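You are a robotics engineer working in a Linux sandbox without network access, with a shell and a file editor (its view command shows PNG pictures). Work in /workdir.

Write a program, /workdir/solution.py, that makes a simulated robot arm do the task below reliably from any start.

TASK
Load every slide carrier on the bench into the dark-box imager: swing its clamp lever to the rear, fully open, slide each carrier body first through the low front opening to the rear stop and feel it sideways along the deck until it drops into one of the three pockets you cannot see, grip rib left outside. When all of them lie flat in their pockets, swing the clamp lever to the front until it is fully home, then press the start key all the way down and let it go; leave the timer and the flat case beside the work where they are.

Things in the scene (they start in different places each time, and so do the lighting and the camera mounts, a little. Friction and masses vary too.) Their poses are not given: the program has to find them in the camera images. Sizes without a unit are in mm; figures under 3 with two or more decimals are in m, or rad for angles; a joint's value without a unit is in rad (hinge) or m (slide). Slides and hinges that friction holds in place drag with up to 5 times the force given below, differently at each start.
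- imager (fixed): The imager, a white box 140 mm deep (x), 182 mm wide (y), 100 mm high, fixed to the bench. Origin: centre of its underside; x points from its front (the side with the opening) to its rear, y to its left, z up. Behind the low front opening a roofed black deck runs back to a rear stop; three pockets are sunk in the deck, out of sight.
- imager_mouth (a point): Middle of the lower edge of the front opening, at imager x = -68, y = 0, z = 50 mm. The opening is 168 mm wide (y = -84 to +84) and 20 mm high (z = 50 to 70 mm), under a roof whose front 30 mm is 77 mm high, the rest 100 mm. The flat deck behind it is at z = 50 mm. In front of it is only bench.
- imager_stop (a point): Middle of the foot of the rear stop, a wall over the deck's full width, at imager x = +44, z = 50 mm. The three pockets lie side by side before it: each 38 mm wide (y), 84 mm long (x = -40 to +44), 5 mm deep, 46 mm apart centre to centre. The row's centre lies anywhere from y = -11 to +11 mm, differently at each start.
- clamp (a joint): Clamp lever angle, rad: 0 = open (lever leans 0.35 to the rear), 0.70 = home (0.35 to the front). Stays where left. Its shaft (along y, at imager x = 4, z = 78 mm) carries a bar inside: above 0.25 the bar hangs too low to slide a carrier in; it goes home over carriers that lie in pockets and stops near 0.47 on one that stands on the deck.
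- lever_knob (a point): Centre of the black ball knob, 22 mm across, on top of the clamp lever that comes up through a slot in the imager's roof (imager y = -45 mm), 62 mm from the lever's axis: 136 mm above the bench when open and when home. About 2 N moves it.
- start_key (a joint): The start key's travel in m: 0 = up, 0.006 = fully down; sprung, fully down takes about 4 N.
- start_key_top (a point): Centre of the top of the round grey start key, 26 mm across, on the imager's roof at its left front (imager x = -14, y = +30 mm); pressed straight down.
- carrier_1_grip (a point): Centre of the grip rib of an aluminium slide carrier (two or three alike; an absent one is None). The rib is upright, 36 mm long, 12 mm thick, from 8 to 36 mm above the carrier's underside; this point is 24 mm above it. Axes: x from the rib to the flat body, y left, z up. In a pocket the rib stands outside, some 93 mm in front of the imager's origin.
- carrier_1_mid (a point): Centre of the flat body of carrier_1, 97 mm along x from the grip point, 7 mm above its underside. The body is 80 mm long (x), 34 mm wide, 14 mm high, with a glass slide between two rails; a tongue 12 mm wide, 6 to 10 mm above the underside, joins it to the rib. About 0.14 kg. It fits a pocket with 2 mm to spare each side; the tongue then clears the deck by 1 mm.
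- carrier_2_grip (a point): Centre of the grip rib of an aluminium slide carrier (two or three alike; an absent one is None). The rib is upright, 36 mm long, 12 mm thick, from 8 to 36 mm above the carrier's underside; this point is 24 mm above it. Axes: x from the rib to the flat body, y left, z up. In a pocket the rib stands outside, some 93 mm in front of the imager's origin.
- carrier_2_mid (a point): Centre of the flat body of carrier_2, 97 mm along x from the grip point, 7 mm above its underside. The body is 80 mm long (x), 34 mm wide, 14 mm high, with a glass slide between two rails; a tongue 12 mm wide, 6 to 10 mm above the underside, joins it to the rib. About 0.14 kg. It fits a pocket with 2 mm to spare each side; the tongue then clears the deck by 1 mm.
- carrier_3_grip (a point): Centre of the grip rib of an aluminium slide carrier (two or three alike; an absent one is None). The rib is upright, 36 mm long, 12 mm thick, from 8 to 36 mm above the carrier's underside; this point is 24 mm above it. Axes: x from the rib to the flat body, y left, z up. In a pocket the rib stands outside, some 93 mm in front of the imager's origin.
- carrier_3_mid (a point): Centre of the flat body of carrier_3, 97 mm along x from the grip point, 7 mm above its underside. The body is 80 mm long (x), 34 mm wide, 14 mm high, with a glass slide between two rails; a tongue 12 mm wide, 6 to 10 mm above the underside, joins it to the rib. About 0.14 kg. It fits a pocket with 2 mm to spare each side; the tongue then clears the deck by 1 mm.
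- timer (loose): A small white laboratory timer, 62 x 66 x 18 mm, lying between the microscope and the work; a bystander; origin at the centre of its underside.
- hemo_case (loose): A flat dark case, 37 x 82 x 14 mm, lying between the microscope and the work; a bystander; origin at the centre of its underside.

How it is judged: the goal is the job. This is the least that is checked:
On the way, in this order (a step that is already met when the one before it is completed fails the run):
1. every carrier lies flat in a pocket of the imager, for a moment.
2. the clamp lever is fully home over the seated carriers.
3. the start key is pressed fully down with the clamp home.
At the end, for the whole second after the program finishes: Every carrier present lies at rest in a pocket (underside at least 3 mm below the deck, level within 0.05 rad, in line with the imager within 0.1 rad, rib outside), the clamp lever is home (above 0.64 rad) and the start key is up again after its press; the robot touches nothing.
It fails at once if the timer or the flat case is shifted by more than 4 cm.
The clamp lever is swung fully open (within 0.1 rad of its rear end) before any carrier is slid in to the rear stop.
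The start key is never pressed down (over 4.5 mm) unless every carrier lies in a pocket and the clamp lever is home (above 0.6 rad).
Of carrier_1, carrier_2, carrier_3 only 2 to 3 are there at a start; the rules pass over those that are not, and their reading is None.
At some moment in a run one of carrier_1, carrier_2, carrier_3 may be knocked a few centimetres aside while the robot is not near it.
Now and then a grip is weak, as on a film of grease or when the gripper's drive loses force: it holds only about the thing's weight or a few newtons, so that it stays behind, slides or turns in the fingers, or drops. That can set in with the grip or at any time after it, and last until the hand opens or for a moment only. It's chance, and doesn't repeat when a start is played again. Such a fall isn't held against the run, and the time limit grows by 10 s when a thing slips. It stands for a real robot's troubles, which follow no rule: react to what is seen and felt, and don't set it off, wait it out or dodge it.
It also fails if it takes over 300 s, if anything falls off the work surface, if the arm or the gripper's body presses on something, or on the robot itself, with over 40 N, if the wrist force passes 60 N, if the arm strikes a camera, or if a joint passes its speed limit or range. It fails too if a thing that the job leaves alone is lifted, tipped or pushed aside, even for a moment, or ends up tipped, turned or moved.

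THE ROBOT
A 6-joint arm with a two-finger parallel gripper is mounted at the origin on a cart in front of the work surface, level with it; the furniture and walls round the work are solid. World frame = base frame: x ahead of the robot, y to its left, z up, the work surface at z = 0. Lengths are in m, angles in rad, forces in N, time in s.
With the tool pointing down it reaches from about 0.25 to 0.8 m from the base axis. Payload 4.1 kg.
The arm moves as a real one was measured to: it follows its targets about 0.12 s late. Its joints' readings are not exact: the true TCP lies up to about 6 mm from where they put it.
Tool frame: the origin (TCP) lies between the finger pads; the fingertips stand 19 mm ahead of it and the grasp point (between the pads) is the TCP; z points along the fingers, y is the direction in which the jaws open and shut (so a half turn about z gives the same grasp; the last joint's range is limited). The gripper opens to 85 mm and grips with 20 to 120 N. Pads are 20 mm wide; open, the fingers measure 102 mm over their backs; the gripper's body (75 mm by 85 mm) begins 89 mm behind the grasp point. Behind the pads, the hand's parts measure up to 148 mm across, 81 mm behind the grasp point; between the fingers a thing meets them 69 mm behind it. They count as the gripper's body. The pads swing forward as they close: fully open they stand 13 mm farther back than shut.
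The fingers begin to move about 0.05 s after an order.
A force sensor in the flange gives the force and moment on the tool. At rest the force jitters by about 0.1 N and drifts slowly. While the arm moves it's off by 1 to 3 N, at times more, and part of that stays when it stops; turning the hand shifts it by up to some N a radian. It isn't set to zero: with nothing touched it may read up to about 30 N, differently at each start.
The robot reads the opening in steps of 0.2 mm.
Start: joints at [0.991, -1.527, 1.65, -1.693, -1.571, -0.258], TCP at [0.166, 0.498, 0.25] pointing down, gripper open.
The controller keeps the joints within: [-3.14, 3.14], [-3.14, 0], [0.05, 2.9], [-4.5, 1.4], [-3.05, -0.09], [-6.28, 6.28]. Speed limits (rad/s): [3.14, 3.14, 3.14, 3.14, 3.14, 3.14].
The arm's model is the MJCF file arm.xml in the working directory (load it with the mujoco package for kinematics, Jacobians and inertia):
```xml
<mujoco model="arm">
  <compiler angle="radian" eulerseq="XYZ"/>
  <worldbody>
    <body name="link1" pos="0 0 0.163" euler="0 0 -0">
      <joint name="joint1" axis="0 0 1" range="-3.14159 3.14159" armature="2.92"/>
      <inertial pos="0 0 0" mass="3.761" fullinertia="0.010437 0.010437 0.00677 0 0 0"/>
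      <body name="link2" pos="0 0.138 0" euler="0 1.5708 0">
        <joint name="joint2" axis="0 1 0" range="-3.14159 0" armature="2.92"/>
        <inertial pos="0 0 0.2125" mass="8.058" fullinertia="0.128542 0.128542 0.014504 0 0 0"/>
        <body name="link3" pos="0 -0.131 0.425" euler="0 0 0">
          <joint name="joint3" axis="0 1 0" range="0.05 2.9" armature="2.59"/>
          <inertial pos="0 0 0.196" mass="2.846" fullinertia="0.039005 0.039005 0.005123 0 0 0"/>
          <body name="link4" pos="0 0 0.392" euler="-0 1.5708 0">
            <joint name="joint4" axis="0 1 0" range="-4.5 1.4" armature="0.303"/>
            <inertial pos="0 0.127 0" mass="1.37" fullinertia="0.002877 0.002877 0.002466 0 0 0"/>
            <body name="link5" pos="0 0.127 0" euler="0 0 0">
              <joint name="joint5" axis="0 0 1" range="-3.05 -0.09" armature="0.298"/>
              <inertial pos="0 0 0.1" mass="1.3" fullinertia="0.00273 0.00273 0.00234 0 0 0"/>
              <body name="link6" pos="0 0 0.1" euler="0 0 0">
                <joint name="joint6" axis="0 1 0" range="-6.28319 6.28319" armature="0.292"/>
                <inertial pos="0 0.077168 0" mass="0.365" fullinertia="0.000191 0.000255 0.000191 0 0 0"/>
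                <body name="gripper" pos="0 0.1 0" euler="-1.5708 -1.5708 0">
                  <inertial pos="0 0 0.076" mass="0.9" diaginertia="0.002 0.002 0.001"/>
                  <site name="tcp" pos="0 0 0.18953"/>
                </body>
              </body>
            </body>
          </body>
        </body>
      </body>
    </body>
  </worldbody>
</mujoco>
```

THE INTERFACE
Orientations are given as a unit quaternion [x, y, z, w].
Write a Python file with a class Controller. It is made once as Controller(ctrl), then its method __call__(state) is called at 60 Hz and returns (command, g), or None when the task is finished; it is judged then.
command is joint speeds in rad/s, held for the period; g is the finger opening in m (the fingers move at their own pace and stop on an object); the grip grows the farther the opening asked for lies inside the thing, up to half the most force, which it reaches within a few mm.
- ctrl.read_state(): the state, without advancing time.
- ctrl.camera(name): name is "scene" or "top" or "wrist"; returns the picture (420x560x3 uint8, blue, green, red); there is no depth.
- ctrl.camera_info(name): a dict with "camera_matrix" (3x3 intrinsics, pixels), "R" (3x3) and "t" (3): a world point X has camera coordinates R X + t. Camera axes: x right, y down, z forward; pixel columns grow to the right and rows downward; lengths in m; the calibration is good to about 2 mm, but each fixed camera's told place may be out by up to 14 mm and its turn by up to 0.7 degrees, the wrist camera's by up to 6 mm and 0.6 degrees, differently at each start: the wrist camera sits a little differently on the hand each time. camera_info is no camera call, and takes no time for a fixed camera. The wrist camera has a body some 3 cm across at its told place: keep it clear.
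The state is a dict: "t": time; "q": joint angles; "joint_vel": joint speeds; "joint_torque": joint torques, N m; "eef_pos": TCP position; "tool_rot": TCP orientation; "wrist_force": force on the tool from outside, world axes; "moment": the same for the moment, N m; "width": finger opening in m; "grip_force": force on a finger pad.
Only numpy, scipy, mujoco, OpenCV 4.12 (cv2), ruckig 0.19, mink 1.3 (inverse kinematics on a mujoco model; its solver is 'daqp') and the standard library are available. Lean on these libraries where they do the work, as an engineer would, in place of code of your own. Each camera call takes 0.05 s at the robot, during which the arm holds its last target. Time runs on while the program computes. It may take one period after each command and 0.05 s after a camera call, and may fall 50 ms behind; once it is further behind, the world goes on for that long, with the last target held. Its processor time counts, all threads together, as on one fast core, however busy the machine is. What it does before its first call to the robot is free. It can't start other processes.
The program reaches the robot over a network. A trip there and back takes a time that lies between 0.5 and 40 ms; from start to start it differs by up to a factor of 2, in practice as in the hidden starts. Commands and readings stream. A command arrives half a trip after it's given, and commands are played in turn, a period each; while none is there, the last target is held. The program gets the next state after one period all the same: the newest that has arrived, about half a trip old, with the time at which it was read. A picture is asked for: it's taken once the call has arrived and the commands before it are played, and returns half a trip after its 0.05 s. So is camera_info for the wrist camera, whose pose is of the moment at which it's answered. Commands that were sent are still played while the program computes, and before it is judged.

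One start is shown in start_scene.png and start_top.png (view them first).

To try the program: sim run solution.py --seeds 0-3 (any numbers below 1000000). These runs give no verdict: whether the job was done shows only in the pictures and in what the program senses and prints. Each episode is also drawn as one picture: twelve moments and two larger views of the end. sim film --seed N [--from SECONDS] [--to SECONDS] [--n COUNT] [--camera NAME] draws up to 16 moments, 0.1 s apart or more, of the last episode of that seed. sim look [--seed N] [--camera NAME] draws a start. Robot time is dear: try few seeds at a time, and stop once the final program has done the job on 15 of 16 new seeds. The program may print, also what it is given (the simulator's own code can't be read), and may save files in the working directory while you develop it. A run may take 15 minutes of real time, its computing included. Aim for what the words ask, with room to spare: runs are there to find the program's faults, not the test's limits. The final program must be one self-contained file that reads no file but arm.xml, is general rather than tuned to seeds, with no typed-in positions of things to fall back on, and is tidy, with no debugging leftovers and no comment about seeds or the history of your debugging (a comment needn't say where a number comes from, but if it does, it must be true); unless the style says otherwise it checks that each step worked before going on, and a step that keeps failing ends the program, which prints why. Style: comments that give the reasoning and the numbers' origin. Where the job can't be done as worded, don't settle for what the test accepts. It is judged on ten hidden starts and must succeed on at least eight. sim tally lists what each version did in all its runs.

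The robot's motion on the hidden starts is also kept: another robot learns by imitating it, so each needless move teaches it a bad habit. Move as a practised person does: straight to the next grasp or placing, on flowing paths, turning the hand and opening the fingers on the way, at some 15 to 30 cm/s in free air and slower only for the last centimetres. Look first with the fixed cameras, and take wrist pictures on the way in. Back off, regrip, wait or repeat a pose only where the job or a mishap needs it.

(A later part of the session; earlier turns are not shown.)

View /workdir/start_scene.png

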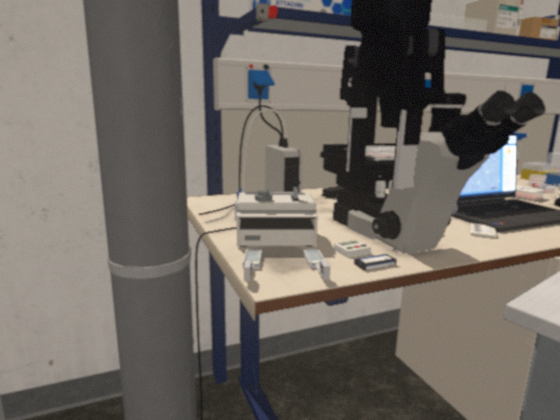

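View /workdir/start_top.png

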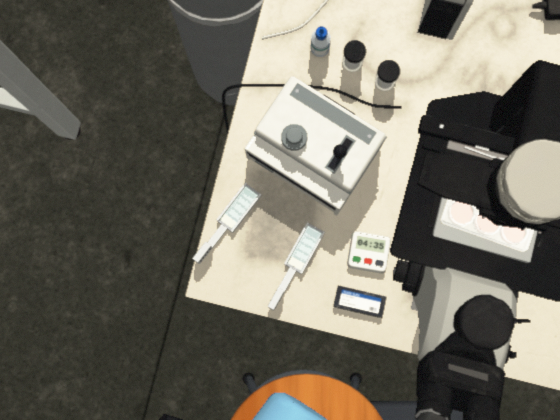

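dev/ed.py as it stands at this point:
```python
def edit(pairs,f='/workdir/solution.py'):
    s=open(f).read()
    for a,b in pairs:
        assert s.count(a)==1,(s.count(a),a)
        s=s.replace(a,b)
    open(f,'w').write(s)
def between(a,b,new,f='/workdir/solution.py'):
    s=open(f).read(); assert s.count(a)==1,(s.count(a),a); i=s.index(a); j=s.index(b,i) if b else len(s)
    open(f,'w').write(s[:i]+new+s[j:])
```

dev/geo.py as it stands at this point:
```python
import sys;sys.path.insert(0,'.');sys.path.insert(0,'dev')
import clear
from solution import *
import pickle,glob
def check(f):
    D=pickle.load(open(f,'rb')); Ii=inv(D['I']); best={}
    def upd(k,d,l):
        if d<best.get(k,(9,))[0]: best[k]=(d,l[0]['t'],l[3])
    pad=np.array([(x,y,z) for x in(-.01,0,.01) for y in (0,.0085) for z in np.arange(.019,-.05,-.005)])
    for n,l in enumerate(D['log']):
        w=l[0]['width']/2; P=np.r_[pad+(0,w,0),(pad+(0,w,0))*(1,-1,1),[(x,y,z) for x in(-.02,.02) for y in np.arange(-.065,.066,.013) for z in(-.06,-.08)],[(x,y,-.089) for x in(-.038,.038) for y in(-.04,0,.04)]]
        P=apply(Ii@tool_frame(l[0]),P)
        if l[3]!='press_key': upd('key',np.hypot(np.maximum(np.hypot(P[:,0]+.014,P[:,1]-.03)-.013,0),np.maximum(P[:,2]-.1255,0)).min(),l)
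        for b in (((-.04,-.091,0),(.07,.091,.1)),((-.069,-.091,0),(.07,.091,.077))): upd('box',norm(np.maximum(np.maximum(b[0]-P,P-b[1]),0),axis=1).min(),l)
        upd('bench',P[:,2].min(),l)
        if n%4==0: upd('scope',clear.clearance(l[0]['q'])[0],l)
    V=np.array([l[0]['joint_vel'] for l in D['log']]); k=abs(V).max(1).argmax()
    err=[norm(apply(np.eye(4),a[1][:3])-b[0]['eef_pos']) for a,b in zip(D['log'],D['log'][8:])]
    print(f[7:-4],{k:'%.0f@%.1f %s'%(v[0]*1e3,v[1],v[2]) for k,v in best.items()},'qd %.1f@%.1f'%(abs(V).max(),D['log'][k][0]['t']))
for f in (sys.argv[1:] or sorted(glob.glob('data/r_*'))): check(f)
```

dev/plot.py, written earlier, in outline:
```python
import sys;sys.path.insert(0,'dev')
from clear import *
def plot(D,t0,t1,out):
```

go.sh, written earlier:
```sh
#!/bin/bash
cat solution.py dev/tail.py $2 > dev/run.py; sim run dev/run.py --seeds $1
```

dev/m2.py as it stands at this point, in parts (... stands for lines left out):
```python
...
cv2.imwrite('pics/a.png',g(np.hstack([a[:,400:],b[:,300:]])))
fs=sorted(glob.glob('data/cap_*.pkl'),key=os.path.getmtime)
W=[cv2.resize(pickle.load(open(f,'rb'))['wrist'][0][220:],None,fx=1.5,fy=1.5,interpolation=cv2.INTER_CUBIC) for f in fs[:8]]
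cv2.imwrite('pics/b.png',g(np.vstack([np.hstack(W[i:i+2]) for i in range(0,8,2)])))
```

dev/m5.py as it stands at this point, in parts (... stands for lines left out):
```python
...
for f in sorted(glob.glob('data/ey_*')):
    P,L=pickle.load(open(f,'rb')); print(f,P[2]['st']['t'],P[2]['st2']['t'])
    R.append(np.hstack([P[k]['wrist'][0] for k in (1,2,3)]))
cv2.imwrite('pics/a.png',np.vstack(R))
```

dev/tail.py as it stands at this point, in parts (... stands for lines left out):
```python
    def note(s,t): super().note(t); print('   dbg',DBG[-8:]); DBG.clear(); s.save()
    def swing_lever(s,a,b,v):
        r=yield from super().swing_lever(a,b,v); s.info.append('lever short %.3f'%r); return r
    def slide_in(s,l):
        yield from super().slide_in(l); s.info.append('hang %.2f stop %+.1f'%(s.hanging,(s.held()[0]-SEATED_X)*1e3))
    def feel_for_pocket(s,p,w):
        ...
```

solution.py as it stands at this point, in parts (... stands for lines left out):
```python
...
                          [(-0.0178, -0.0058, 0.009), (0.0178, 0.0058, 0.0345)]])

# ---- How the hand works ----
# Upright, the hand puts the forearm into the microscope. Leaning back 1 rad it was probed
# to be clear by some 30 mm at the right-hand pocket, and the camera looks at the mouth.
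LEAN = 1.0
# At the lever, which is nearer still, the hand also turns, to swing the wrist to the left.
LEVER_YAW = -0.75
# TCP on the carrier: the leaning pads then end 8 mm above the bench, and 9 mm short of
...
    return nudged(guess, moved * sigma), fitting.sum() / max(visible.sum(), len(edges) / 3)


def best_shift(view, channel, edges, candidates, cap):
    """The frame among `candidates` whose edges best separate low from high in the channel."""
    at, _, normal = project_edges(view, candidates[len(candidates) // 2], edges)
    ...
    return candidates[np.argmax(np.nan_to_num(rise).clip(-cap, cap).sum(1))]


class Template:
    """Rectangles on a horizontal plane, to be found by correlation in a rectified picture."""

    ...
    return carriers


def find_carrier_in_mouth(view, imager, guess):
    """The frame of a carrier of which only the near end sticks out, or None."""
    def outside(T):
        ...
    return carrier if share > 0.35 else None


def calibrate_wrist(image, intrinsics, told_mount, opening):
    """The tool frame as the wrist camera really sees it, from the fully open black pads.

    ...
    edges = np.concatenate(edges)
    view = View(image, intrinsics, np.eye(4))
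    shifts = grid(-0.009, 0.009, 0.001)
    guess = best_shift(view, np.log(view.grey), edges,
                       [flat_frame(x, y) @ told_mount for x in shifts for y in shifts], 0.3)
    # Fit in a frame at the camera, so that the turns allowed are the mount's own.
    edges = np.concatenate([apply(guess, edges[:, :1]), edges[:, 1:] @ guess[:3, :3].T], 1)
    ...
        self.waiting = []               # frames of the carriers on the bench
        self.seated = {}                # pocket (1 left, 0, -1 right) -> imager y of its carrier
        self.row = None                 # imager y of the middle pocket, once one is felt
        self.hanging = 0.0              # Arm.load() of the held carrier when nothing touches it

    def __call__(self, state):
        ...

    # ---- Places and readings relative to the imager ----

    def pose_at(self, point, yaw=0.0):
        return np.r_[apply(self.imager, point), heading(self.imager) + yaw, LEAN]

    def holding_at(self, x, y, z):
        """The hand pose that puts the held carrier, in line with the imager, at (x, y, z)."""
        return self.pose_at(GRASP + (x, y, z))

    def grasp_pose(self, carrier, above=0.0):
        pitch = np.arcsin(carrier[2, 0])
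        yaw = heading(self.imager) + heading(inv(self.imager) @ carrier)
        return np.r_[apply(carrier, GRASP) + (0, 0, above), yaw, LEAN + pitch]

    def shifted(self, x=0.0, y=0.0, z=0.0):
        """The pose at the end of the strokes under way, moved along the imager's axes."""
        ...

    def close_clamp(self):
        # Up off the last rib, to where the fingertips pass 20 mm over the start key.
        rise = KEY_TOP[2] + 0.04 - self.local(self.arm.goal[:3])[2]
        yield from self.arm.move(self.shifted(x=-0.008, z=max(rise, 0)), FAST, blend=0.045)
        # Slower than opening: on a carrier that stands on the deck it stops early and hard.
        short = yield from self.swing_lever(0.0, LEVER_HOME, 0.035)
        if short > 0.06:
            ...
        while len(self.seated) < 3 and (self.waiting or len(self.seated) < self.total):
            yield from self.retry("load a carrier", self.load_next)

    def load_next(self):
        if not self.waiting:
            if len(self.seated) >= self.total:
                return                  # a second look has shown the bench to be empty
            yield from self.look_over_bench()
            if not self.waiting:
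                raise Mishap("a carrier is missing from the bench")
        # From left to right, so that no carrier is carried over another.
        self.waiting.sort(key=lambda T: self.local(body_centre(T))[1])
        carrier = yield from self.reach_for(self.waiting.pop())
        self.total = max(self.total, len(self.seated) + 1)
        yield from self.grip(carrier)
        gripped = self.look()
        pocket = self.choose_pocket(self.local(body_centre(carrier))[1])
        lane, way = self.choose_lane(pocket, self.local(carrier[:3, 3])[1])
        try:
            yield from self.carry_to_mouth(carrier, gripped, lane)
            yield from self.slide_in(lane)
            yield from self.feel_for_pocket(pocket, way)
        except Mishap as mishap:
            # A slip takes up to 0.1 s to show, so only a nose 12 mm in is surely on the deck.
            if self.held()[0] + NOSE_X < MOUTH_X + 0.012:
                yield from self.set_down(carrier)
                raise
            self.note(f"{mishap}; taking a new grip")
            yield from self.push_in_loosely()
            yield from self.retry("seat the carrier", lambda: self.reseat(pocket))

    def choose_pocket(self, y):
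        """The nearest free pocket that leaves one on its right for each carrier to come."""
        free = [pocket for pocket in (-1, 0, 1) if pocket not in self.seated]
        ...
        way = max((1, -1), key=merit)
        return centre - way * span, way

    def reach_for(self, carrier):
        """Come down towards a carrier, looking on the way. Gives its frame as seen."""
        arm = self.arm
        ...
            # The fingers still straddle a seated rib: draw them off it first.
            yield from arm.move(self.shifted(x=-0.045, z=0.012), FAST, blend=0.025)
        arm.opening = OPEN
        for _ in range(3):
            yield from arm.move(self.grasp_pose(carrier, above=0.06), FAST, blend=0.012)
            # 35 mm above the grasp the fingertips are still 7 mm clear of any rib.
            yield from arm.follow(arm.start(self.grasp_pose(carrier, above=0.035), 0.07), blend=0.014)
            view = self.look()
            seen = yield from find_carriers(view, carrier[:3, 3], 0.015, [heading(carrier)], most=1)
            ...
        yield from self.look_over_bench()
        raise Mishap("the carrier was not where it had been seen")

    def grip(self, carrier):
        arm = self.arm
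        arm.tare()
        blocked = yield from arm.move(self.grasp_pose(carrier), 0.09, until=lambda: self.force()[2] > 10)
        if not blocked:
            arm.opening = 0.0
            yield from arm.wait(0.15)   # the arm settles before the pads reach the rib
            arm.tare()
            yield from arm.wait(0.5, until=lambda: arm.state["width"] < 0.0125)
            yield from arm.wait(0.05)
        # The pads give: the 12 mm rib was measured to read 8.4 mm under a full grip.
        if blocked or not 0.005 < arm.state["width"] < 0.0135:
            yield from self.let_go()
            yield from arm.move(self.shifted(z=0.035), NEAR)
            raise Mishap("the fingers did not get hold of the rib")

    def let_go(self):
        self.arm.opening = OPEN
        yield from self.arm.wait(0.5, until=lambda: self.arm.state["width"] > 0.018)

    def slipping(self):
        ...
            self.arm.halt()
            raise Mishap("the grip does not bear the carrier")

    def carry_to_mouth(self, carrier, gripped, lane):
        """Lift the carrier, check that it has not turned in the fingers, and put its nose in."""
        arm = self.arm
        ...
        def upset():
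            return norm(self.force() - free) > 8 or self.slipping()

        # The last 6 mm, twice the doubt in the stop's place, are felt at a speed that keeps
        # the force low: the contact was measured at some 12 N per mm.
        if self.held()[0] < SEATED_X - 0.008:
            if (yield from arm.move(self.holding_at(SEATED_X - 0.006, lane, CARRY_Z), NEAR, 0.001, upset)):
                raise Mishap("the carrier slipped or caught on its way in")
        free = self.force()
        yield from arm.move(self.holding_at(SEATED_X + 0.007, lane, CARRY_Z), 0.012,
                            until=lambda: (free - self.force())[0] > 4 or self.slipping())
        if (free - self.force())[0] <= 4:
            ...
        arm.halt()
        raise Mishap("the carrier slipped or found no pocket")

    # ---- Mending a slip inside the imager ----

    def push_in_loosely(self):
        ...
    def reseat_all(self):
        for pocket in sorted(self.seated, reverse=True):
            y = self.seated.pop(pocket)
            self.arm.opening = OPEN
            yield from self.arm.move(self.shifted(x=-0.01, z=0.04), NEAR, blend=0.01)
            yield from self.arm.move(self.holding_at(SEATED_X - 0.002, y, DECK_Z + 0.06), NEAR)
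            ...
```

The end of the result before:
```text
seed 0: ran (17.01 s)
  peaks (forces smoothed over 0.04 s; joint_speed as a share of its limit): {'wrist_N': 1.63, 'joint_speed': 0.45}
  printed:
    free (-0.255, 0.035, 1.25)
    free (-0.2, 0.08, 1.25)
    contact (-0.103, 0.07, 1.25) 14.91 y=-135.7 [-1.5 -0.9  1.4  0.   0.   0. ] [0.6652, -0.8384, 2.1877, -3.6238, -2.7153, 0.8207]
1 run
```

```bash
cd /workdir; python - <<'E'
import sys;sys.path.insert(0,'dev')
from ed import *
edit([
("""# Upright, the hand puts the forearm into the microscope. Leaning back 1 rad it was probed
# to be clear by some 30 mm at the right-hand pocket, and the camera looks at the mouth.
LEAN = 1.0
""","""# Upright, the hand puts the forearm into the microscope, so it leans back. Probed along the
# mouth, the forearm touched at imager y = -0.09 with 0.95 rad and at -0.135 with 1.25 rad.
# The flatter lean is kept for the right-hand side, as it brings the knuckles down to rib height.
LEAN, RIGHT_LEAN = 1.0, 1.25
"""),
("""    def pose_at(self, point, yaw=0.0):
        return np.r_[apply(self.imager, point), heading(self.imager) + yaw, LEAN]
""","""    def pose_at(self, point, yaw=0.0, lean=LEAN):
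        return np.r_[apply(self.imager, point), heading(self.imager) + yaw, lean]
"""),
("return self.pose_at(GRASP + (x, y, z))","return self.pose_at(GRASP + (x, y, z), lean=self.lean)"),
("yaw, LEAN + pitch]","yaw, self.lean + pitch]"),
("        self.hanging = 0.0  ","        self.lean = LEAN                # for the carrier at hand\n        self.hanging = 0.0  "),
("""        carrier = yield from self.reach_for(self.waiting.pop())
""","""        carrier = self.waiting.pop()
        pocket = self.choose_pocket(self.local(body_centre(carrier))[1])
        carrier = yield from self.reach_for(carrier, pocket)
"""),
("""        pocket = self.choose_pocket(self.local(body_centre(carrier))[1])
        lane, way""","""        lane, way"""),
("def reach_for(self, carrier):","def reach_for(self, carrier, pocket):"),
("""        for _ in range(3):
            yield from arm.move(self.grasp""","""        for _ in range(3):
            on_right = pocket == -1 or self.local(carrier[:3, 3])[1] < -POCKET_PITCH - ROW_RANGE
            self.lean = RIGHT_LEAN if on_right else LEAN
            yield from arm.move(self.grasp"""),
("""            self.arm.opening = OPEN
            yield from self.arm.move(self.shifted(x=-0.01, z=0.04)""","""            self.arm.opening, self.lean = OPEN, RIGHT_LEAN if pocket == -1 else LEAN
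            yield from self.arm.move(self.shifted(x=-0.01, z=0.04)"""),
])
E
rm data/r_*; dev/go.sh 8-13 | grep -v drawn; python dev/geo.py
```

```text
seed 8: ran (34.65 s, 0.06 s of it while the program computed)
  peaks (forces smoothed over 0.04 s; joint_speed as a share of its limit): {'wrist_N': 29.31, 'joint_speed': 0.86}
  printed:
    Done: 3 carriers seated, clamp home, start key pressed.
    /workdir/data/r_3271446.pkl z -2.5 lever short -0.002 | hang 0.33 stop -0.9 | p1 w-1 row -1.5 z 45.1 (1.9s) | hang 0.34 stop -0.4 | p0 w1 row -1.2 z 44.9 (1.3s) | hang 0.45 stop +1.6 | p-1 w1 row -0.6 z 45.6 (1.3s) | lever short -0.013
seed 9: ran (40.48 s)
  peaks (forces smoothed over 0.04 s; joint_speed as a share of its limit): {'wrist_N': 27.4, 'joint_speed': 0.86}
  printed:
    25.9 s: load a carrier: the grip does not bear the carrier
       dbg [0.24, 0.18, 0.36, 0.23, 0.2, 0.13, 0.07, 0.04]
    Done: 3 carriers seated, clamp home, start key pressed.
    /workdir/data/r_3429686.pkl z -1.0 lever short -0.003 | hang 0.36 stop -0.2 | p1 w1 row 10.1 z 45.0 (2.5s) | hang 0.50 stop +0.1 | p0 w1 row 10.4 z 45.0 (1.3s) | hang 0.49 stop +0.9 | p-1 w1 row 11.1 z 45.2 (1.4s) | lever short -0.013
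seed 10: ran (38.48 s)
  peaks (forces smoothed over 0.04 s; joint_speed as a share of its limit): {'wrist_N': 26.11, 'joint_speed': 0.86}
  printed:
    25.9 s: the carrier slipped or found no pocket; taking a new grip
       dbg [0.0, 0.16, 0.0, 0.1, 0.18, 0.28, 0.0, 'slid 1.0']
    Done: 3 carriers seated, clamp home, start key pressed.
    /workdir/data/r_3253891.pkl z -1.3 lever short -0.012 | hang 0.52 stop +0.6 | p1 w-1 row -7.5 z 45.0 (2.3s) | hang 0.38 stop +1.2 | p0 w1 row -7.2 z 45.0 (1.3s) | hang 0.52 stop +2.2 | hang 0.54 stop +1.6 | p-1 w1 row -6.4 z 45.3 (1.3s) | lever short -0.003
seed 11: ran (33.73 s)
  peaks (forces smoothed over 0.04 s; joint_speed as a share of its limit): {'wrist_N': 27.58, 'joint_speed': 0.86}
  printed:
    Done: 3 carriers seated, clamp home, start key pressed.
    /workdir/data/r_3228916.pkl z -2.4 lever short -0.015 | hang 0.48 stop -0.7 | p1 w-1 row 10.8 z 45.1 (1.4s) | hang 0.56 stop -0.3 | p0 w1 row 11.0 z 45.0 (1.3s) | hang 0.42 stop +0.7 | p-1 w1 row 11.6 z 45.0 (1.4s) | lever short -0.004
seed 12: ran (27.67 s)
  peaks (forces smoothed over 0.04 s; joint_speed as a share of its limit): {'wrist_N': 26.27, 'joint_speed': 0.72}
  printed:
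    Done: 2 carriers seated, clamp home, start key pressed.
    /workdir/data/r_3157153.pkl z -1.2 lever short -0.012 | hang 0.49 stop +0.3 | p1 w-1 row -5.7 z 45.0 (2.2s) | hang 0.34 stop +1.0 | p0 w1 row -5.4 z 45.1 (1.3s) | lever short -0.005
seed 13: ran (28.56 s)
  peaks (forces smoothed over 0.04 s; joint_speed as a share of its limit): {'wrist_N': 29.51, 'joint_speed': 0.86}
  printed:
    Done: 2 carriers seated, clamp home, start key pressed.
    /workdir/data/r_3534123.pkl z -0.5 lever short -0.013 | hang 0.52 stop +0.3 | p0 w1 row 10.4 z 45.4 (2.4s) | hang 0.51 stop +1.1 | p-1 w1 row 11.2 z 45.4 (1.3s) | lever short -0.009
6 run
3157153 {'key': '26@20.9 swing_lever', 'box': '7@18.5 feel_for_pocket', 'bench': '8@7.6 grip', 'scope': '43@18.5 feel_for_pocket'} qd 2.3@1.6
3228916 {'key': '28@27.8 swing_lever', 'box': '9@17.7 feel_for_pocket', 'bench': '8@7.7 grip', 'scope': '36@24.5 feel_for_pocket'} qd 2.7@26.9
3253891 {'key': '28@32.5 swing_lever', 'box': '7@18.6 feel_for_pocket', 'bench': '8@15.3 grip', 'scope': '27@28.1 reseat'} qd 2.7@31.7
3271446 {'key': '28@28.6 swing_lever', 'box': '9@26.7 let_go', 'bench': '8@7.7 grip', 'scope': '26@27.3 swing_lever'} qd 2.7@27.9
3429686 {'key': '28@34.4 swing_lever', 'box': '8@19.0 feel_for_pocket', 'bench': '8@7.6 grip', 'scope': '27@31.1 feel_for_pocket'} qd 2.7@33.7
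3534123 {'key': '28@22.4 swing_lever', 'box': '8@11.1 feel_for_pocket', 'bench': '8@7.7 grip', 'scope': '40@19.2 slide_in'} qd 2.7@21.6
```

```bash
cd /workdir; python - <<'E'
import sys;sys.path.insert(0,'dev')
from plot import *
D=pickle.load(open('data/r_3429686.pkl','rb')); plot(D,20,30,'pics/b.png'); P=[p for p in D['pics'] if 20<p[3]['t']<30]
E=pickle.load(open('data/r_3253891.pkl','rb')); plot(E,21,34,'pics/c.png'); P+=[p for p in E['pics'] if 20<p[3]['t']<30]
sheet([cv2.putText(p[1].copy(),'%s %.1f'%(p[0],p[3]['t']),(5,20),0,.6,(0,255,0)) for p in P],'pics/a.png',4)
cv2.imwrite('pics/b.png',np.vstack([cv2.imread('pics/b.png')[340:1020],cv2.imread('pics/c.png')]))
E
```

View /workdir/pics/a.png

View /workdir/pics/b.png

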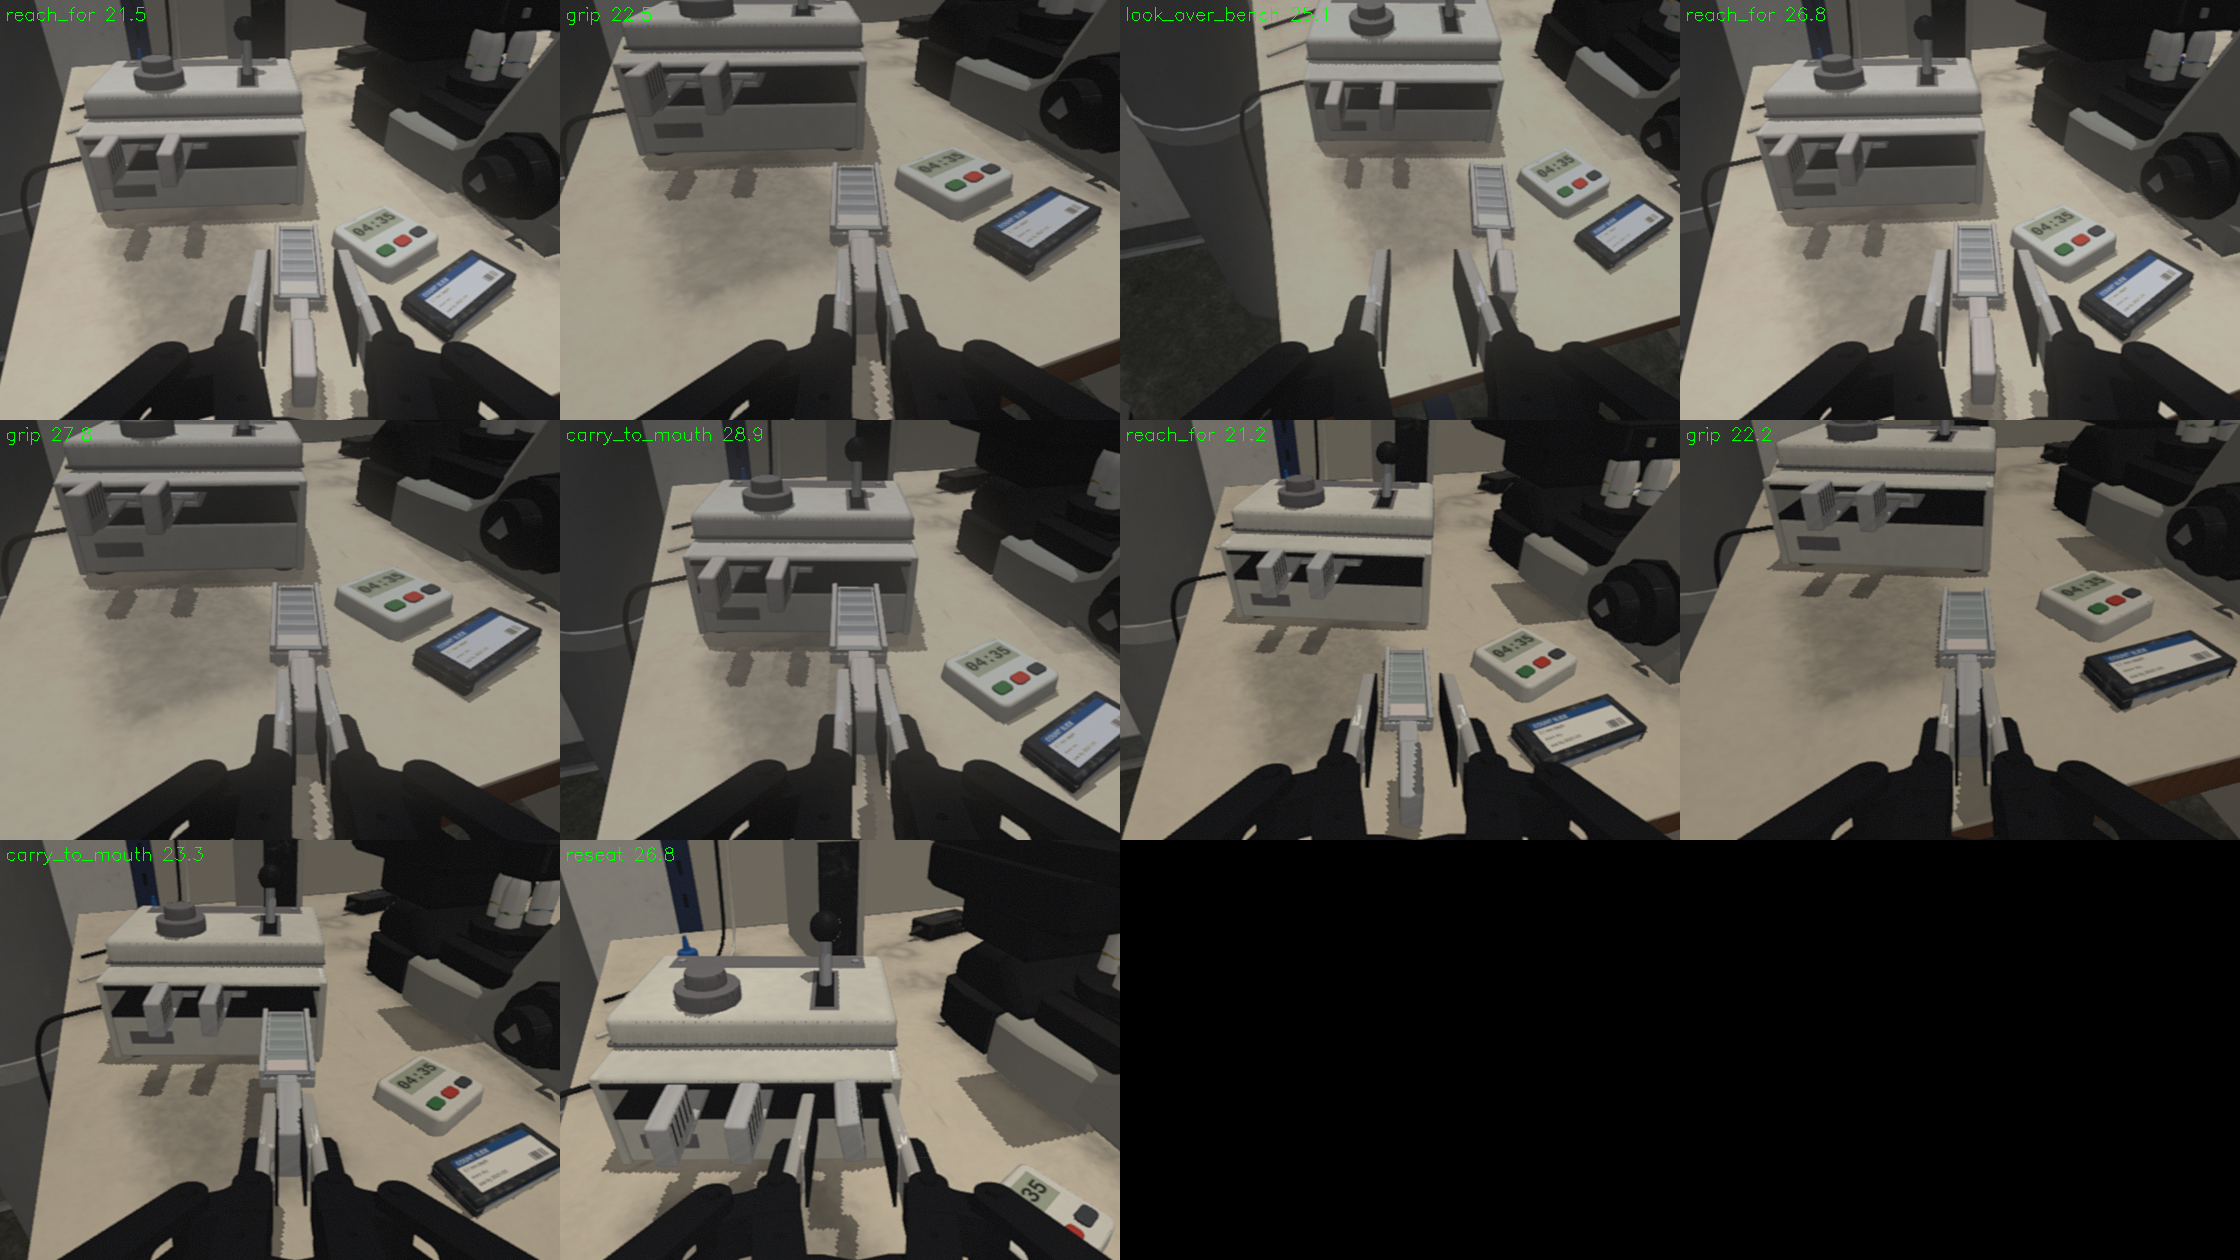

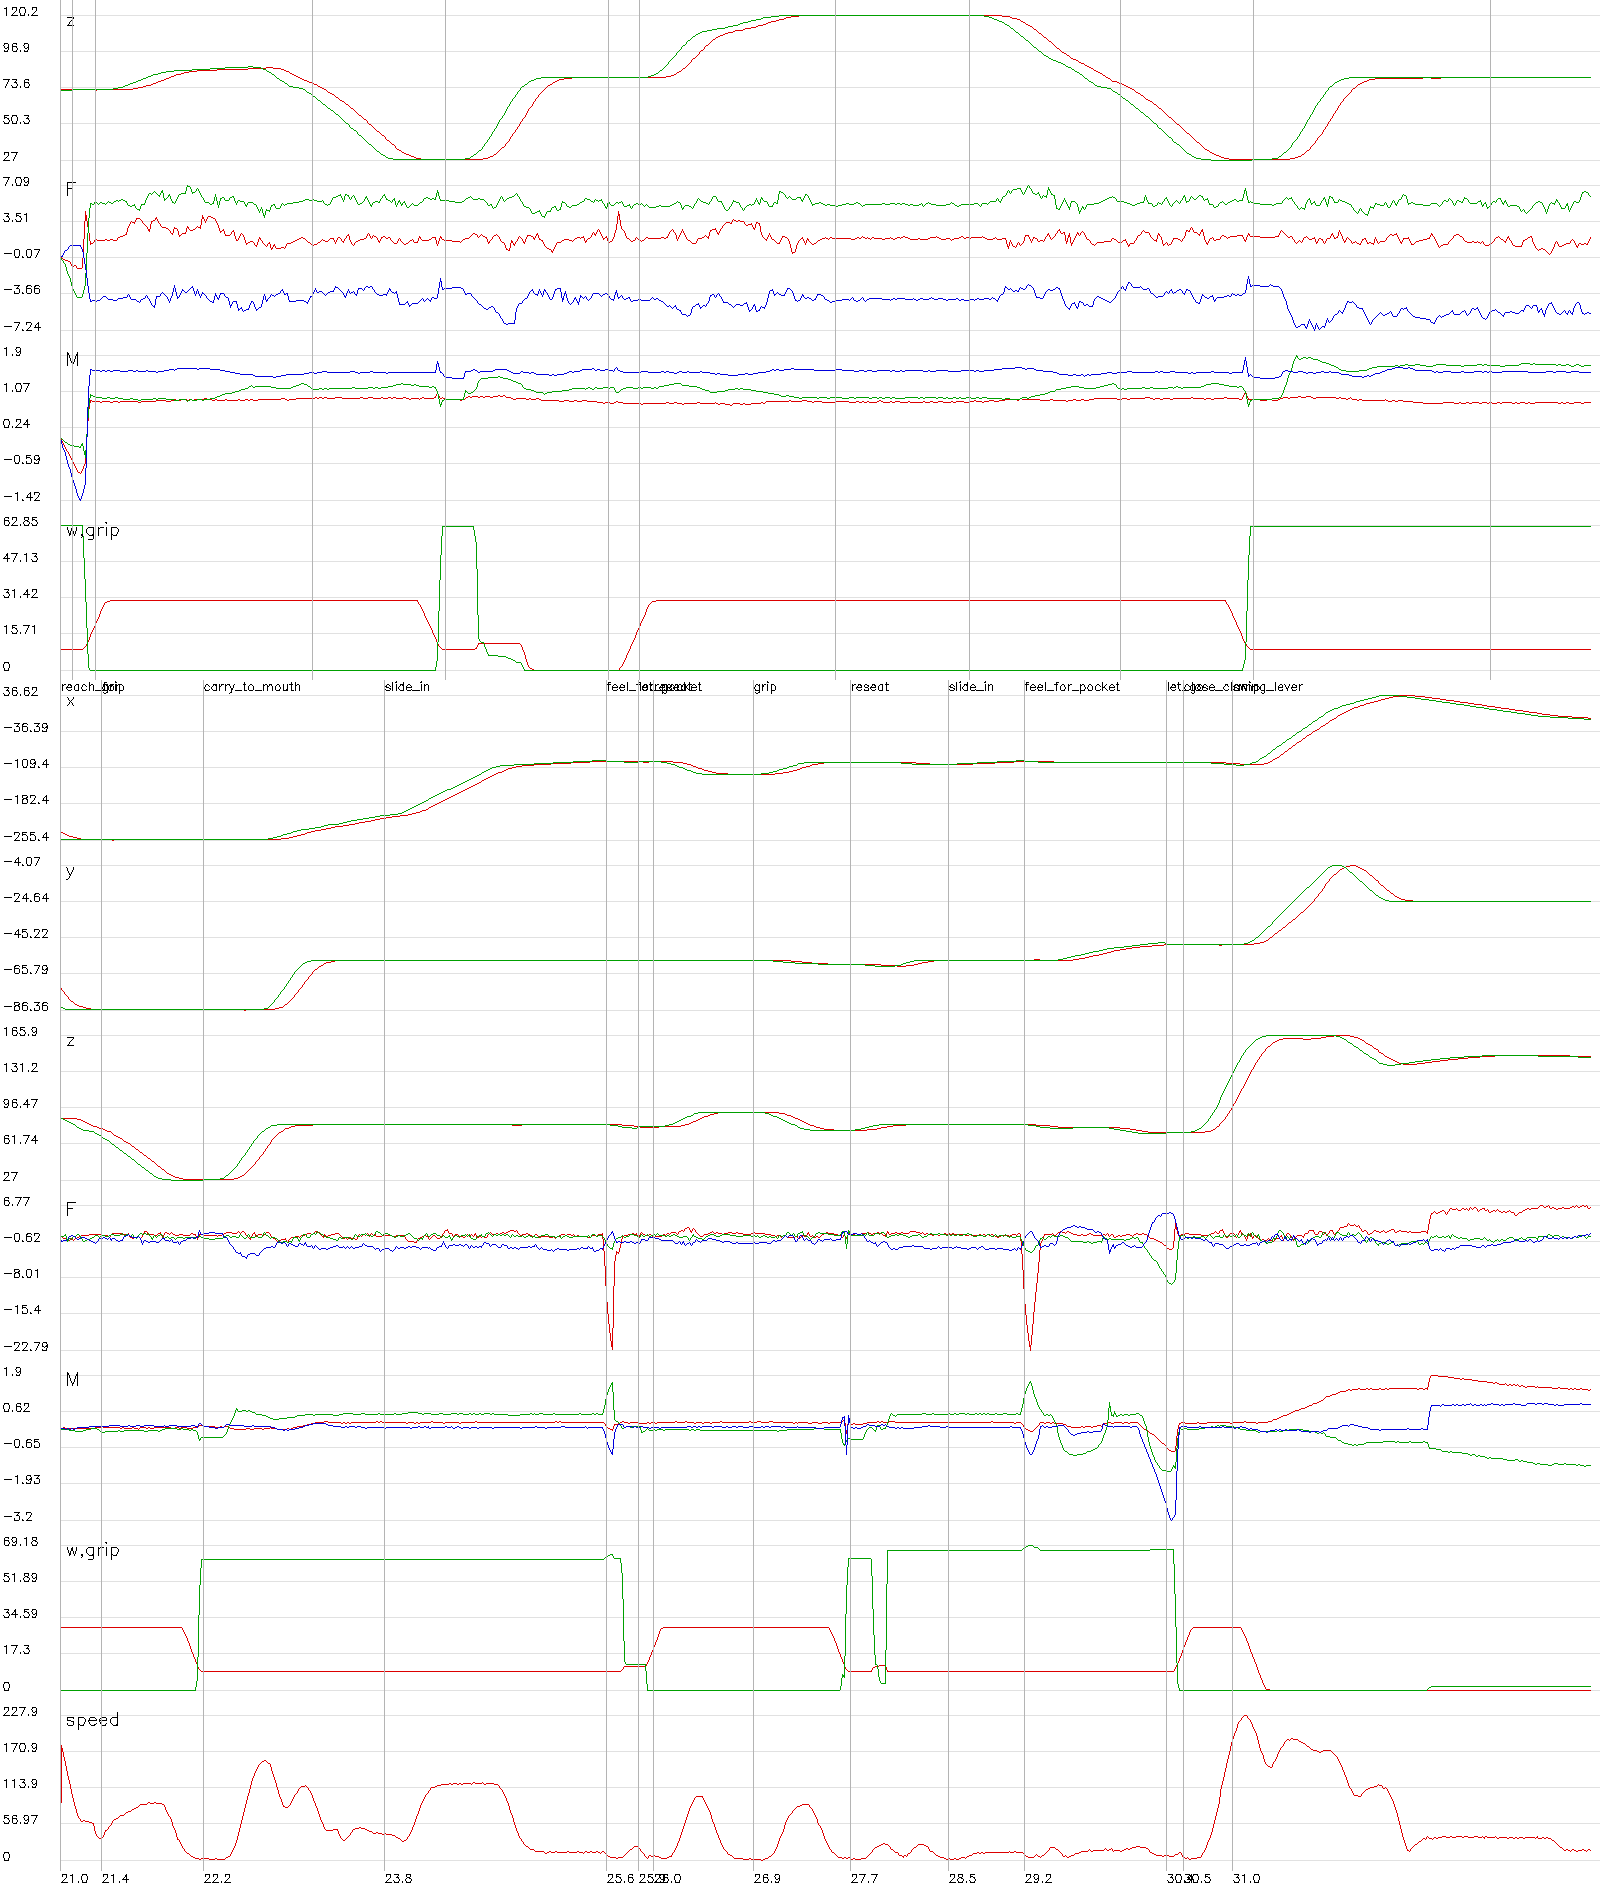

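```bash
cd /workdir; python - <<'E'
import sys;sys.path.insert(0,'dev')
from ed import *
between("def best_shift","class Template",'''def best_placing(view, channel, edges, candidates, cap):
    """(score, frame) of the candidate whose edges best separate low from high in the channel.

    The candidates differ little in angle, so one of them gives the edges' normals for all.
    """
    _, _, normal = project_edges(view, candidates[len(candidates) // 2], edges)
    at = np.array([view.pixels(T, edges[:, 0]) for T in candidates])
    rise = sample(channel, at + 2.5 * normal) - sample(channel, at - 2.5 * normal)
    scores = np.nan_to_num(rise).clip(-cap, cap).sum(1)
    return scores.max(), candidates[scores.argmax()]


''')
between("def find_carrier_in_mouth","def calibrate_wrist",'''def find_carrier_in_mouth(view, imager, x, y):
    """The frame of a carrier that was let go in the mouth near imager (x, y), or None.

    Less than about 70 mm in, it tips over the deck's edge until it wedges under the roof or
    its rib meets the bench, at up to 0.45 rad. Further in it lies on the deck or in a pocket.
    """
    def outside(T):
        outline = carrier_outline(view, T)
        return outline[apply(inv(imager) @ T, outline[:, 0])[:, 0] < MOUTH_X - 0.003]

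    placings, let_go_at = [], x + NOSE_X - MOUTH_X
    for depth in grid(max(let_go_at - 0.045, 0), min(let_go_at + 0.012, STOP_X - MOUTH_X), 0.002):
        tips = depth < 0.07
        pitches = grid(0, min(0.45, 0.012 / (depth + 0.005)), 0.03) if tips else [0.0]
        z = DECK_Z if tips else DECK_Z - POCKET_DEPTH / 2
        tilts = [nudged(np.eye(4), (0, 0, 0, 0, -pitch, 0)) @ flat_frame(depth - NOSE_X, 0)
                 for pitch in pitches]
        pivots = [imager @ flat_frame(MOUTH_X, y + dy, z, yaw)
                  for dy in grid(-0.01, 0.01, 0.002) for yaw in (-0.06, 0.0, 0.06)]
        candidates = [pivot @ tilt for tilt in tilts for pivot in pivots]
        placings.append(best_placing(view, view.tint, outside(candidates[len(candidates) // 2]),
                                     candidates, 0.04))
        yield
    _, guess = max(placings, key=lambda placing: placing[0])
    # With one side over a pocket it lies rolled by up to 0.15 rad.
    carrier, share = yield from fit_edges(view, view.tint, outside, guess,
                                          (0.003, 0.003, 0.0015, 0.06, 0.005, 0.02), (5, 3, 2))
    return carrier if share > 0.35 else None


''')
edit([
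("""    guess = best_shift(view, np.log(view.grey), edges,
                       [flat""","""    _, guess = best_placing(view, np.log(view.grey), edges,
                            [flat"""),
("""        pitch = np.arcsin(carrier[2, 0])
        yaw = heading(self.imager) + heading(inv(self.imager) @ carrier)
        return np.r_[apply(carrier, GRASP) + (0, 0, above), yaw, self.lean + pitch]
""","""        yaw = heading(self.imager) + heading(inv(self.imager) @ carrier)
        return np.r_[apply(carrier, GRASP) + (0, 0, above), yaw, self.lean]
"""),
("""        rise = KEY_TOP[2] + 0.04 - self.local(self.arm.goal[:3])[2]
        yield from self.arm.move(self.shifted(x=-0.008, z=max(rise, 0)), FAST, blend=0.045)
""","""        x, y, z = self.local(self.arm.goal[:3])
        yield from self.arm.move(self.pose_at((x - 0.008, y, max(z, KEY_TOP[2] + 0.04))), TURNING, 0.025)
"""),
("""        # The last 6 mm, twice the doubt in the stop's place, are felt at a speed that keeps
        # the force low: the contact was measured at some 12 N per mm.
        if self.held()[0] < SEATED_X - 0.008:
            if (yield from arm.move(self.holding_at(SEATED_X - 0.006, lane""","""        # The last 4 mm, twice the error seen in the stop's place, are felt at a speed that
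        # keeps the force low: the contact was measured at up to 25 N per mm.
        if self.held()[0] < SEATED_X - 0.006:
            if (yield from arm.move(self.holding_at(SEATED_X - 0.004, lane"""),
("SEATED_X + 0.007, lane, CARRY_Z), 0.012,","SEATED_X + 0.006, lane, CARRY_Z), 0.01,"),
])
between("    def load_next(self):","    def choose_pocket",'''    def load_next(self):
        if not self.waiting:
            if len(self.seated) >= self.total:
                return                  # a second look has shown the bench to be empty
            yield from self.look_over_bench()
            if not self.waiting:
                raise Mishap("a carrier is missing from the bench")
        # From left to right, so that no carrier is carried over another.
        self.waiting.sort(key=lambda T: self.local(body_centre(T))[1])
        carrier = self.waiting.pop()
        pocket = self.choose_pocket(self.local(body_centre(carrier))[1])
        carrier = yield from self.reach_for(carrier, pocket)
        self.total = max(self.total, len(self.seated) + 1)
        lane, way = self.choose_lane(pocket, self.local(carrier[:3, 3])[1])
        try:
            yield from self.grip(carrier)
            yield from self.carry_to_mouth(carrier, lane)
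            yield from self.slide_in(lane)
            yield from self.feel_for_pocket(pocket, way)
        except Mishap as mishap:
            yield from self.recover(mishap, carrier, pocket)

''')
between("    def grip(self, carrier):","    def let_go",'''    def grip(self, carrier):
        arm = self.arm
        arm.tare()
        if (yield from arm.move(self.grasp_pose(carrier), 0.09, until=lambda: norm(self.force()) > 10)):
            raise Mishap("the fingers met something on the way to the rib")
        arm.opening = 0.0
        yield from arm.wait(0.15)       # the arm settles before the pads reach the rib
        arm.tare()
        yield from arm.wait(0.5, until=lambda: arm.state["width"] < 0.0125)
        yield from arm.wait(0.05)
        # The pads give: the 12 mm rib was measured to read 8.4 mm under a full grip.
        if not 0.005 < arm.state["width"] < 0.0135:
            raise Mishap("the fingers did not get hold of the rib")

''')
between("    def carry_to_mouth","    def slide_in",'''    def carry_to_mouth(self, carrier, lane):
        """Lift the carrier, check that it has not turned in the fingers, and put its nose in."""
        arm, gripped = self.arm, self.look()
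        nose = self.local(apply(carrier, (NOSE_X, 0, 0)))
        # Seated ribs stick out over the bench: pass behind them if one is in the way.
        in_the_way = any(min(nose[1], lane) - 0.028 < y < max(nose[1], lane) + 0.028
                         for y in self.seated.values())
        clear = SEATED_X - RIB_HALF_LENGTH - 0.01 if in_the_way else MOUTH_X - 0.012
        if nose[0] > clear:
            arm.start(self.shifted(x=clear - nose[0]), NEAR)
            yield from arm.wait(0.15 if in_the_way else 0.0)
        # Sideways only from 35 mm up, over the other ribs.
        for goal, speed, blend in (
                (self.shifted(z=CARRY_Z), 0.18, 0.018),
                (self.holding_at(min(clear, MOUTH_X - 0.022) - NOSE_X, lane, CARRY_Z), 0.18, 0.004),
                (self.holding_at(MOUTH_X - 0.009 - NOSE_X, lane, CARRY_Z), 0.06, 0.005)):
            if (yield from arm.move(goal, speed, blend, until=self.grip_lost)):
                raise Mishap("the grip gave way")
        # At the nose a pixel is about 0.7 mm of height, and the mouth has 3 mm to spare.
        if slid_in_hand(gripped, self.look(), carrier) > 3:
            arm.halt()
            raise Mishap("the carrier turned in the fingers")
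        entering = arm.start(self.holding_at(MOUTH_X + 0.006 - NOSE_X, lane, CARRY_Z), 0.04)
        yield from arm.wait(0.1)        # the jolt of the lift is out of the readings by then
        self.weigh()
        free = self.force()
        if (yield from arm.follow(entering, 0.002, lambda: norm(self.force() - free) > 6 or self.slipping())):
            raise Mishap("the carrier slipped or caught at the mouth")

''')
between("    # ---- Mending",None,'''    # ---- Mending a slip ----

    def recover(self, mishap, picked, pocket):
        """Seat a carrier that slipped inside the mouth; hand any other back to the bench round."""
        for _ in range(TRIES):
            x, y, z = self.held()
            depth = x + NOSE_X - MOUTH_X if z > DECK_Z / 2 else -np.inf
            holding = self.arm.opening == 0 and self.arm.state["width"] > 0.004
            # A slip takes up to 0.1 s to show, so only a nose 12 mm in is surely on the deck.
            if depth < (0.012 if holding else -0.005):
                if holding and z > 0.004:
                    picked = yield from self.set_down(picked)
                yield from self.let_go()
                yield from self.arm.move(self.shifted(z=max(0.04 - self.held()[2], 0)), NEAR, blend=0.01)
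                self.waiting.append(picked)
                raise mishap
            self.note(f"{mishap}; taking a new grip")
            if holding:
                yield from self.push_in_loosely()
            carrier = yield from self.let_go_and_look()
            if carrier is None:
                yield from self.look_over_bench()
                raise Mishap("the carrier is no longer in the mouth")
            try:
                return (yield from self.reseat(carrier, pocket))
            except Mishap as again:
                mishap = again
        raise Failure(f"could not seat a carrier in {TRIES} tries: {mishap}")

    def set_down(self, picked):
        """Lower a badly held carrier on to a free strip of the bench. Gives its frame there."""
        x, y, _ = self.local(picked[:3, 3])
        others = [self.local(body_centre(T))[1] for T in self.waiting]
        # Between where it came from and the imager's middle the bench is known to be there.
        y = max(np.linspace(y, 0.0, 12), key=lambda spot: min([0.05] + [abs(spot - o) for o in others]))
        # Behind the seated ribs, and level before it sinks, in case its nose is on the deck.
        x = min(x, SEATED_X - RIB_HALF_LENGTH - 0.005 - NOSE_X) if self.seated else min(x, MOUTH_X - 0.02 - NOSE_X)
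        free = self.force()
        yield from self.arm.move(self.holding_at(x, y, self.held()[2]), NEAR, blend=0.006)
        yield from self.arm.move(self.holding_at(x, y, 0.0), 0.06, until=lambda: (self.force() - free)[2] > 8)
        yield from self.arm.wait(0.1)
        return self.imager @ flat_frame(x, y)

    def push_in_loosely(self):
        """Shove a weakly held carrier in until the deck bears it, so that the hand can open."""
        arm, (x, y, _), free = self.arm, self.held(), self.force()
        if x < SEATED_X - 0.02:
            yield from arm.move(self.holding_at(SEATED_X - 0.01, y, DECK_Z + 0.001), 0.06,
                                until=lambda: (free - self.force())[0] > 8 or arm.state["width"] < 0.004)
            yield from arm.wait(0.15)

    def let_go_and_look(self):
        """Open the hand, draw it back from the mouth, and give the frame of the carrier there."""
        x, y, _ = self.held()
        yield from self.let_go()
        yield from self.arm.move(self.holding_at(x - 0.03, y, DECK_Z + 0.015), NEAR)
        yield from self.arm.wait(0.15)
        return (yield from find_carrier_in_mouth(self.look(), self.imager, x, y))

    def reseat(self, carrier, pocket):
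        """Grip a carrier that lies or hangs in the mouth, level it, and seat it."""
        arm, pitch = self.arm, np.arcsin(carrier[2, 0])
        x, y, z = self.local(carrier[:3, 3])
        # Levelling a tipped carrier takes its pitch off the hand's lean, so start with more.
        self.lean = min(self.lean + pitch, RIGHT_LEAN)
        if z < DECK_Z - 0.01:
            yield from arm.move(self.grasp_pose(carrier, above=0.04), NEAR, blend=0.005)
        yield from self.grip(carrier)
        self.lean -= pitch
        x = MOUTH_X - np.hypot(MOUTH_X - x, DECK_Z - z)     # it turns about the deck's edge
        lane, way = self.choose_lane(pocket, y)
        for goal in (self.holding_at(x - 0.001, y, CARRY_Z),
                     self.holding_at(min(x, SEATED_X - 0.004), lane, CARRY_Z)):
            if (yield from arm.move(goal, 0.04, until=lambda: norm(self.force()) > 15)):
                raise Mishap("the carrier caught while being lined up")
        yield from arm.wait(0.2)
        self.weigh()
        yield from self.slide_in(lane)
        yield from self.feel_for_pocket(pocket, way)

    def reseat_all(self):
        """The clamp has met a carrier on the deck; which one cannot be told from outside."""
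        for pocket in sorted(self.seated, reverse=True):
            y = self.seated.pop(pocket)
            self.arm.opening, self.lean = OPEN, RIGHT_LEAN if pocket == -1 else LEAN
            yield from self.arm.move(self.shifted(x=-0.02, z=0.03), NEAR, blend=0.01)
            yield from self.arm.move(self.holding_at(SEATED_X - 0.002, y, DECK_Z + 0.055), NEAR)
            yield from self.arm.wait(0.15)
            yield from self.recover(Mishap("a carrier may stand on the deck"), None, pocket)
''')
s=open('dev/tail.py').read()
s=s.replace("    info=[]","""    def reach_for(s,c,p):
        r=yield from super().reach_for(c,p); a=inv(s.imager)@r; s.info.append('pick(%.0f,%.0f,%.2f)'%(a[0,3]*1e3,a[1,3]*1e3,heading(a))); return r
    def survey(s):
        yield from super().survey(); s.info.append(str([tuple((s.local(T[:3,3])[:2]*1e3).round().astype(int).tolist()) for T in s.waiting]))
    def let_go_and_look(s):
        r=yield from super().let_go_and_look()
        print('   mouth',DBG[-1],None if r is None else (s.local(r[:3,3])*1e3,Rotation.from_matrix((inv(s.imager)@r)[:3,:3]).as_euler('ZYX')*1e3)); return r
    info=[]""")
open('dev/tail.py','w').write(s)
E
cat > dev/inj.py <<'E'
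def make(plan):
    def f(s,st,r):
        k=len(s.seated); t=st['t']
        if k in plan and s.imager is not None:
            kind,val,g,dur=plan[k]
            if k not in s.inj and st['grip_force']>50 and s.tag in('carry_to_mouth','slide_in'):
                x,y,z=s.held()
                if (kind=='z' and z>val) or (kind=='d' and z>.045 and x+NOSE_X-MOUTH_X>val): s.inj[k]=t; print('   INJECT',round(t,1),plan[k])
            if k in s.inj and t-s.inj[k]<dur: return r[0],max(g,r[1])
        return r
    return f
E
(cat dev/inj.py; echo "INJECT=make({0:('d',.008,.02,.3),1:('d',.03,.02,.3),2:('z',.05,.02,.3)})") > dev/i1.py; rm data/r_*; dev/go.sh 2 dev/i1.py; python dev/plot.py r_3463294 0 99
```

```text
seed 2: ran (66.98 s)
  peaks (forces smoothed over 0.04 s; joint_speed as a share of its limit): {'wrist_N': 27.86, 'joint_speed': 0.7}
  printed:
       INJECT 9.5 ('d', 0.008, 0.02, 0.3)
    9.6 s: the carrier slipped or caught on its way in; taking a new grip
       dbg [0.86, 0.71, 0.77, 0.71, 0.74, 0.78, 0.67, 'slid 1.0']
       mouth 0.36 (array([-193. ,   56.3,   -5.8]), array([  11.3, -420.1,   26. ]))
    15.6 s: the carrier slipped or caught on its way in; taking a new grip
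       dbg [0.36]
       mouth 0.44 (array([-189.4,   56.5,   -8.6]), array([  12.5, -450.2,   31.9]))
    19.5 s: load a carrier: the carrier caught while being lined up
       dbg [0.44]
    20.3 s: the carrier has moved
       dbg [0.44, 0.29]
       INJECT 31.1 ('d', 0.03, 0.02, 0.3)
    31.2 s: the carrier slipped or caught on its way in; taking a new grip
       dbg [0.12, 0.31, 0.15, 0.35, 0.29, 0.12, 0.13, 'slid 1.0']
       mouth 0.63 (array([-163.1,    0.7,   50.7]), array([ -3.1,  -1.8, -20.1]))
    34.5 s: the grip does not bear the carrier; taking a new grip
       dbg [0.63]
       mouth 0.88 (array([-97.2,  -0.4,  47.6]), array([-3.2,  0.2, 27.9]))
    44.6 s: load a carrier: the grip gave way
       dbg [0.18, 0.0, 0.14, 0.24, 0.4, 0.08, 0.2, 0.42]
       INJECT 46.8 ('z', 0.05, 0.02, 0.3)
    49.0 s: load a carrier: the grip gave way
       dbg [0.72, 0.87, 0.7, 0.92, 0.21, 0.0, 0.14, 0.24]
    49.6 s: the carrier has moved
       dbg []
    52.6 s: load a carrier: the carrier was not where it had been seen
       dbg [0.07, 0.12, 0.24, 0.03, 0.03, 0.05, 0.22, 0.02]
    Done: 3 carriers seated, clamp home, start key pressed.
    /workdir/data/r_3463294.pkl z -1.2 [(-240, -8), (-219, -81), (-246, 56)] | lever short -0.026 | pick(-245,53,-0.05) | pick(-208,56,0.01) | hang 0.47 stop -0.2 | p1 w-1 row 5.8 z 45.0 (1.4s) | pick(-238,-10,-0.05) | hang 0.51 stop +2.5 | p0 w1 row 5.7 z 42.8 (1.8s) | pick(-215,-81,0.03) | pick(-216,-81,0.03) | pick(-231,-41,-0.10) | hang 0.56 stop +2.1 | p-1 w1 row 6.3 z 45.1 (1.3s) | lever short 0.006
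seed 2 drawn, picture: /workdir/pics/film_40_2.png
1 run
((np.float64(0.028769359263636086), 'eye'), 59.5)
```

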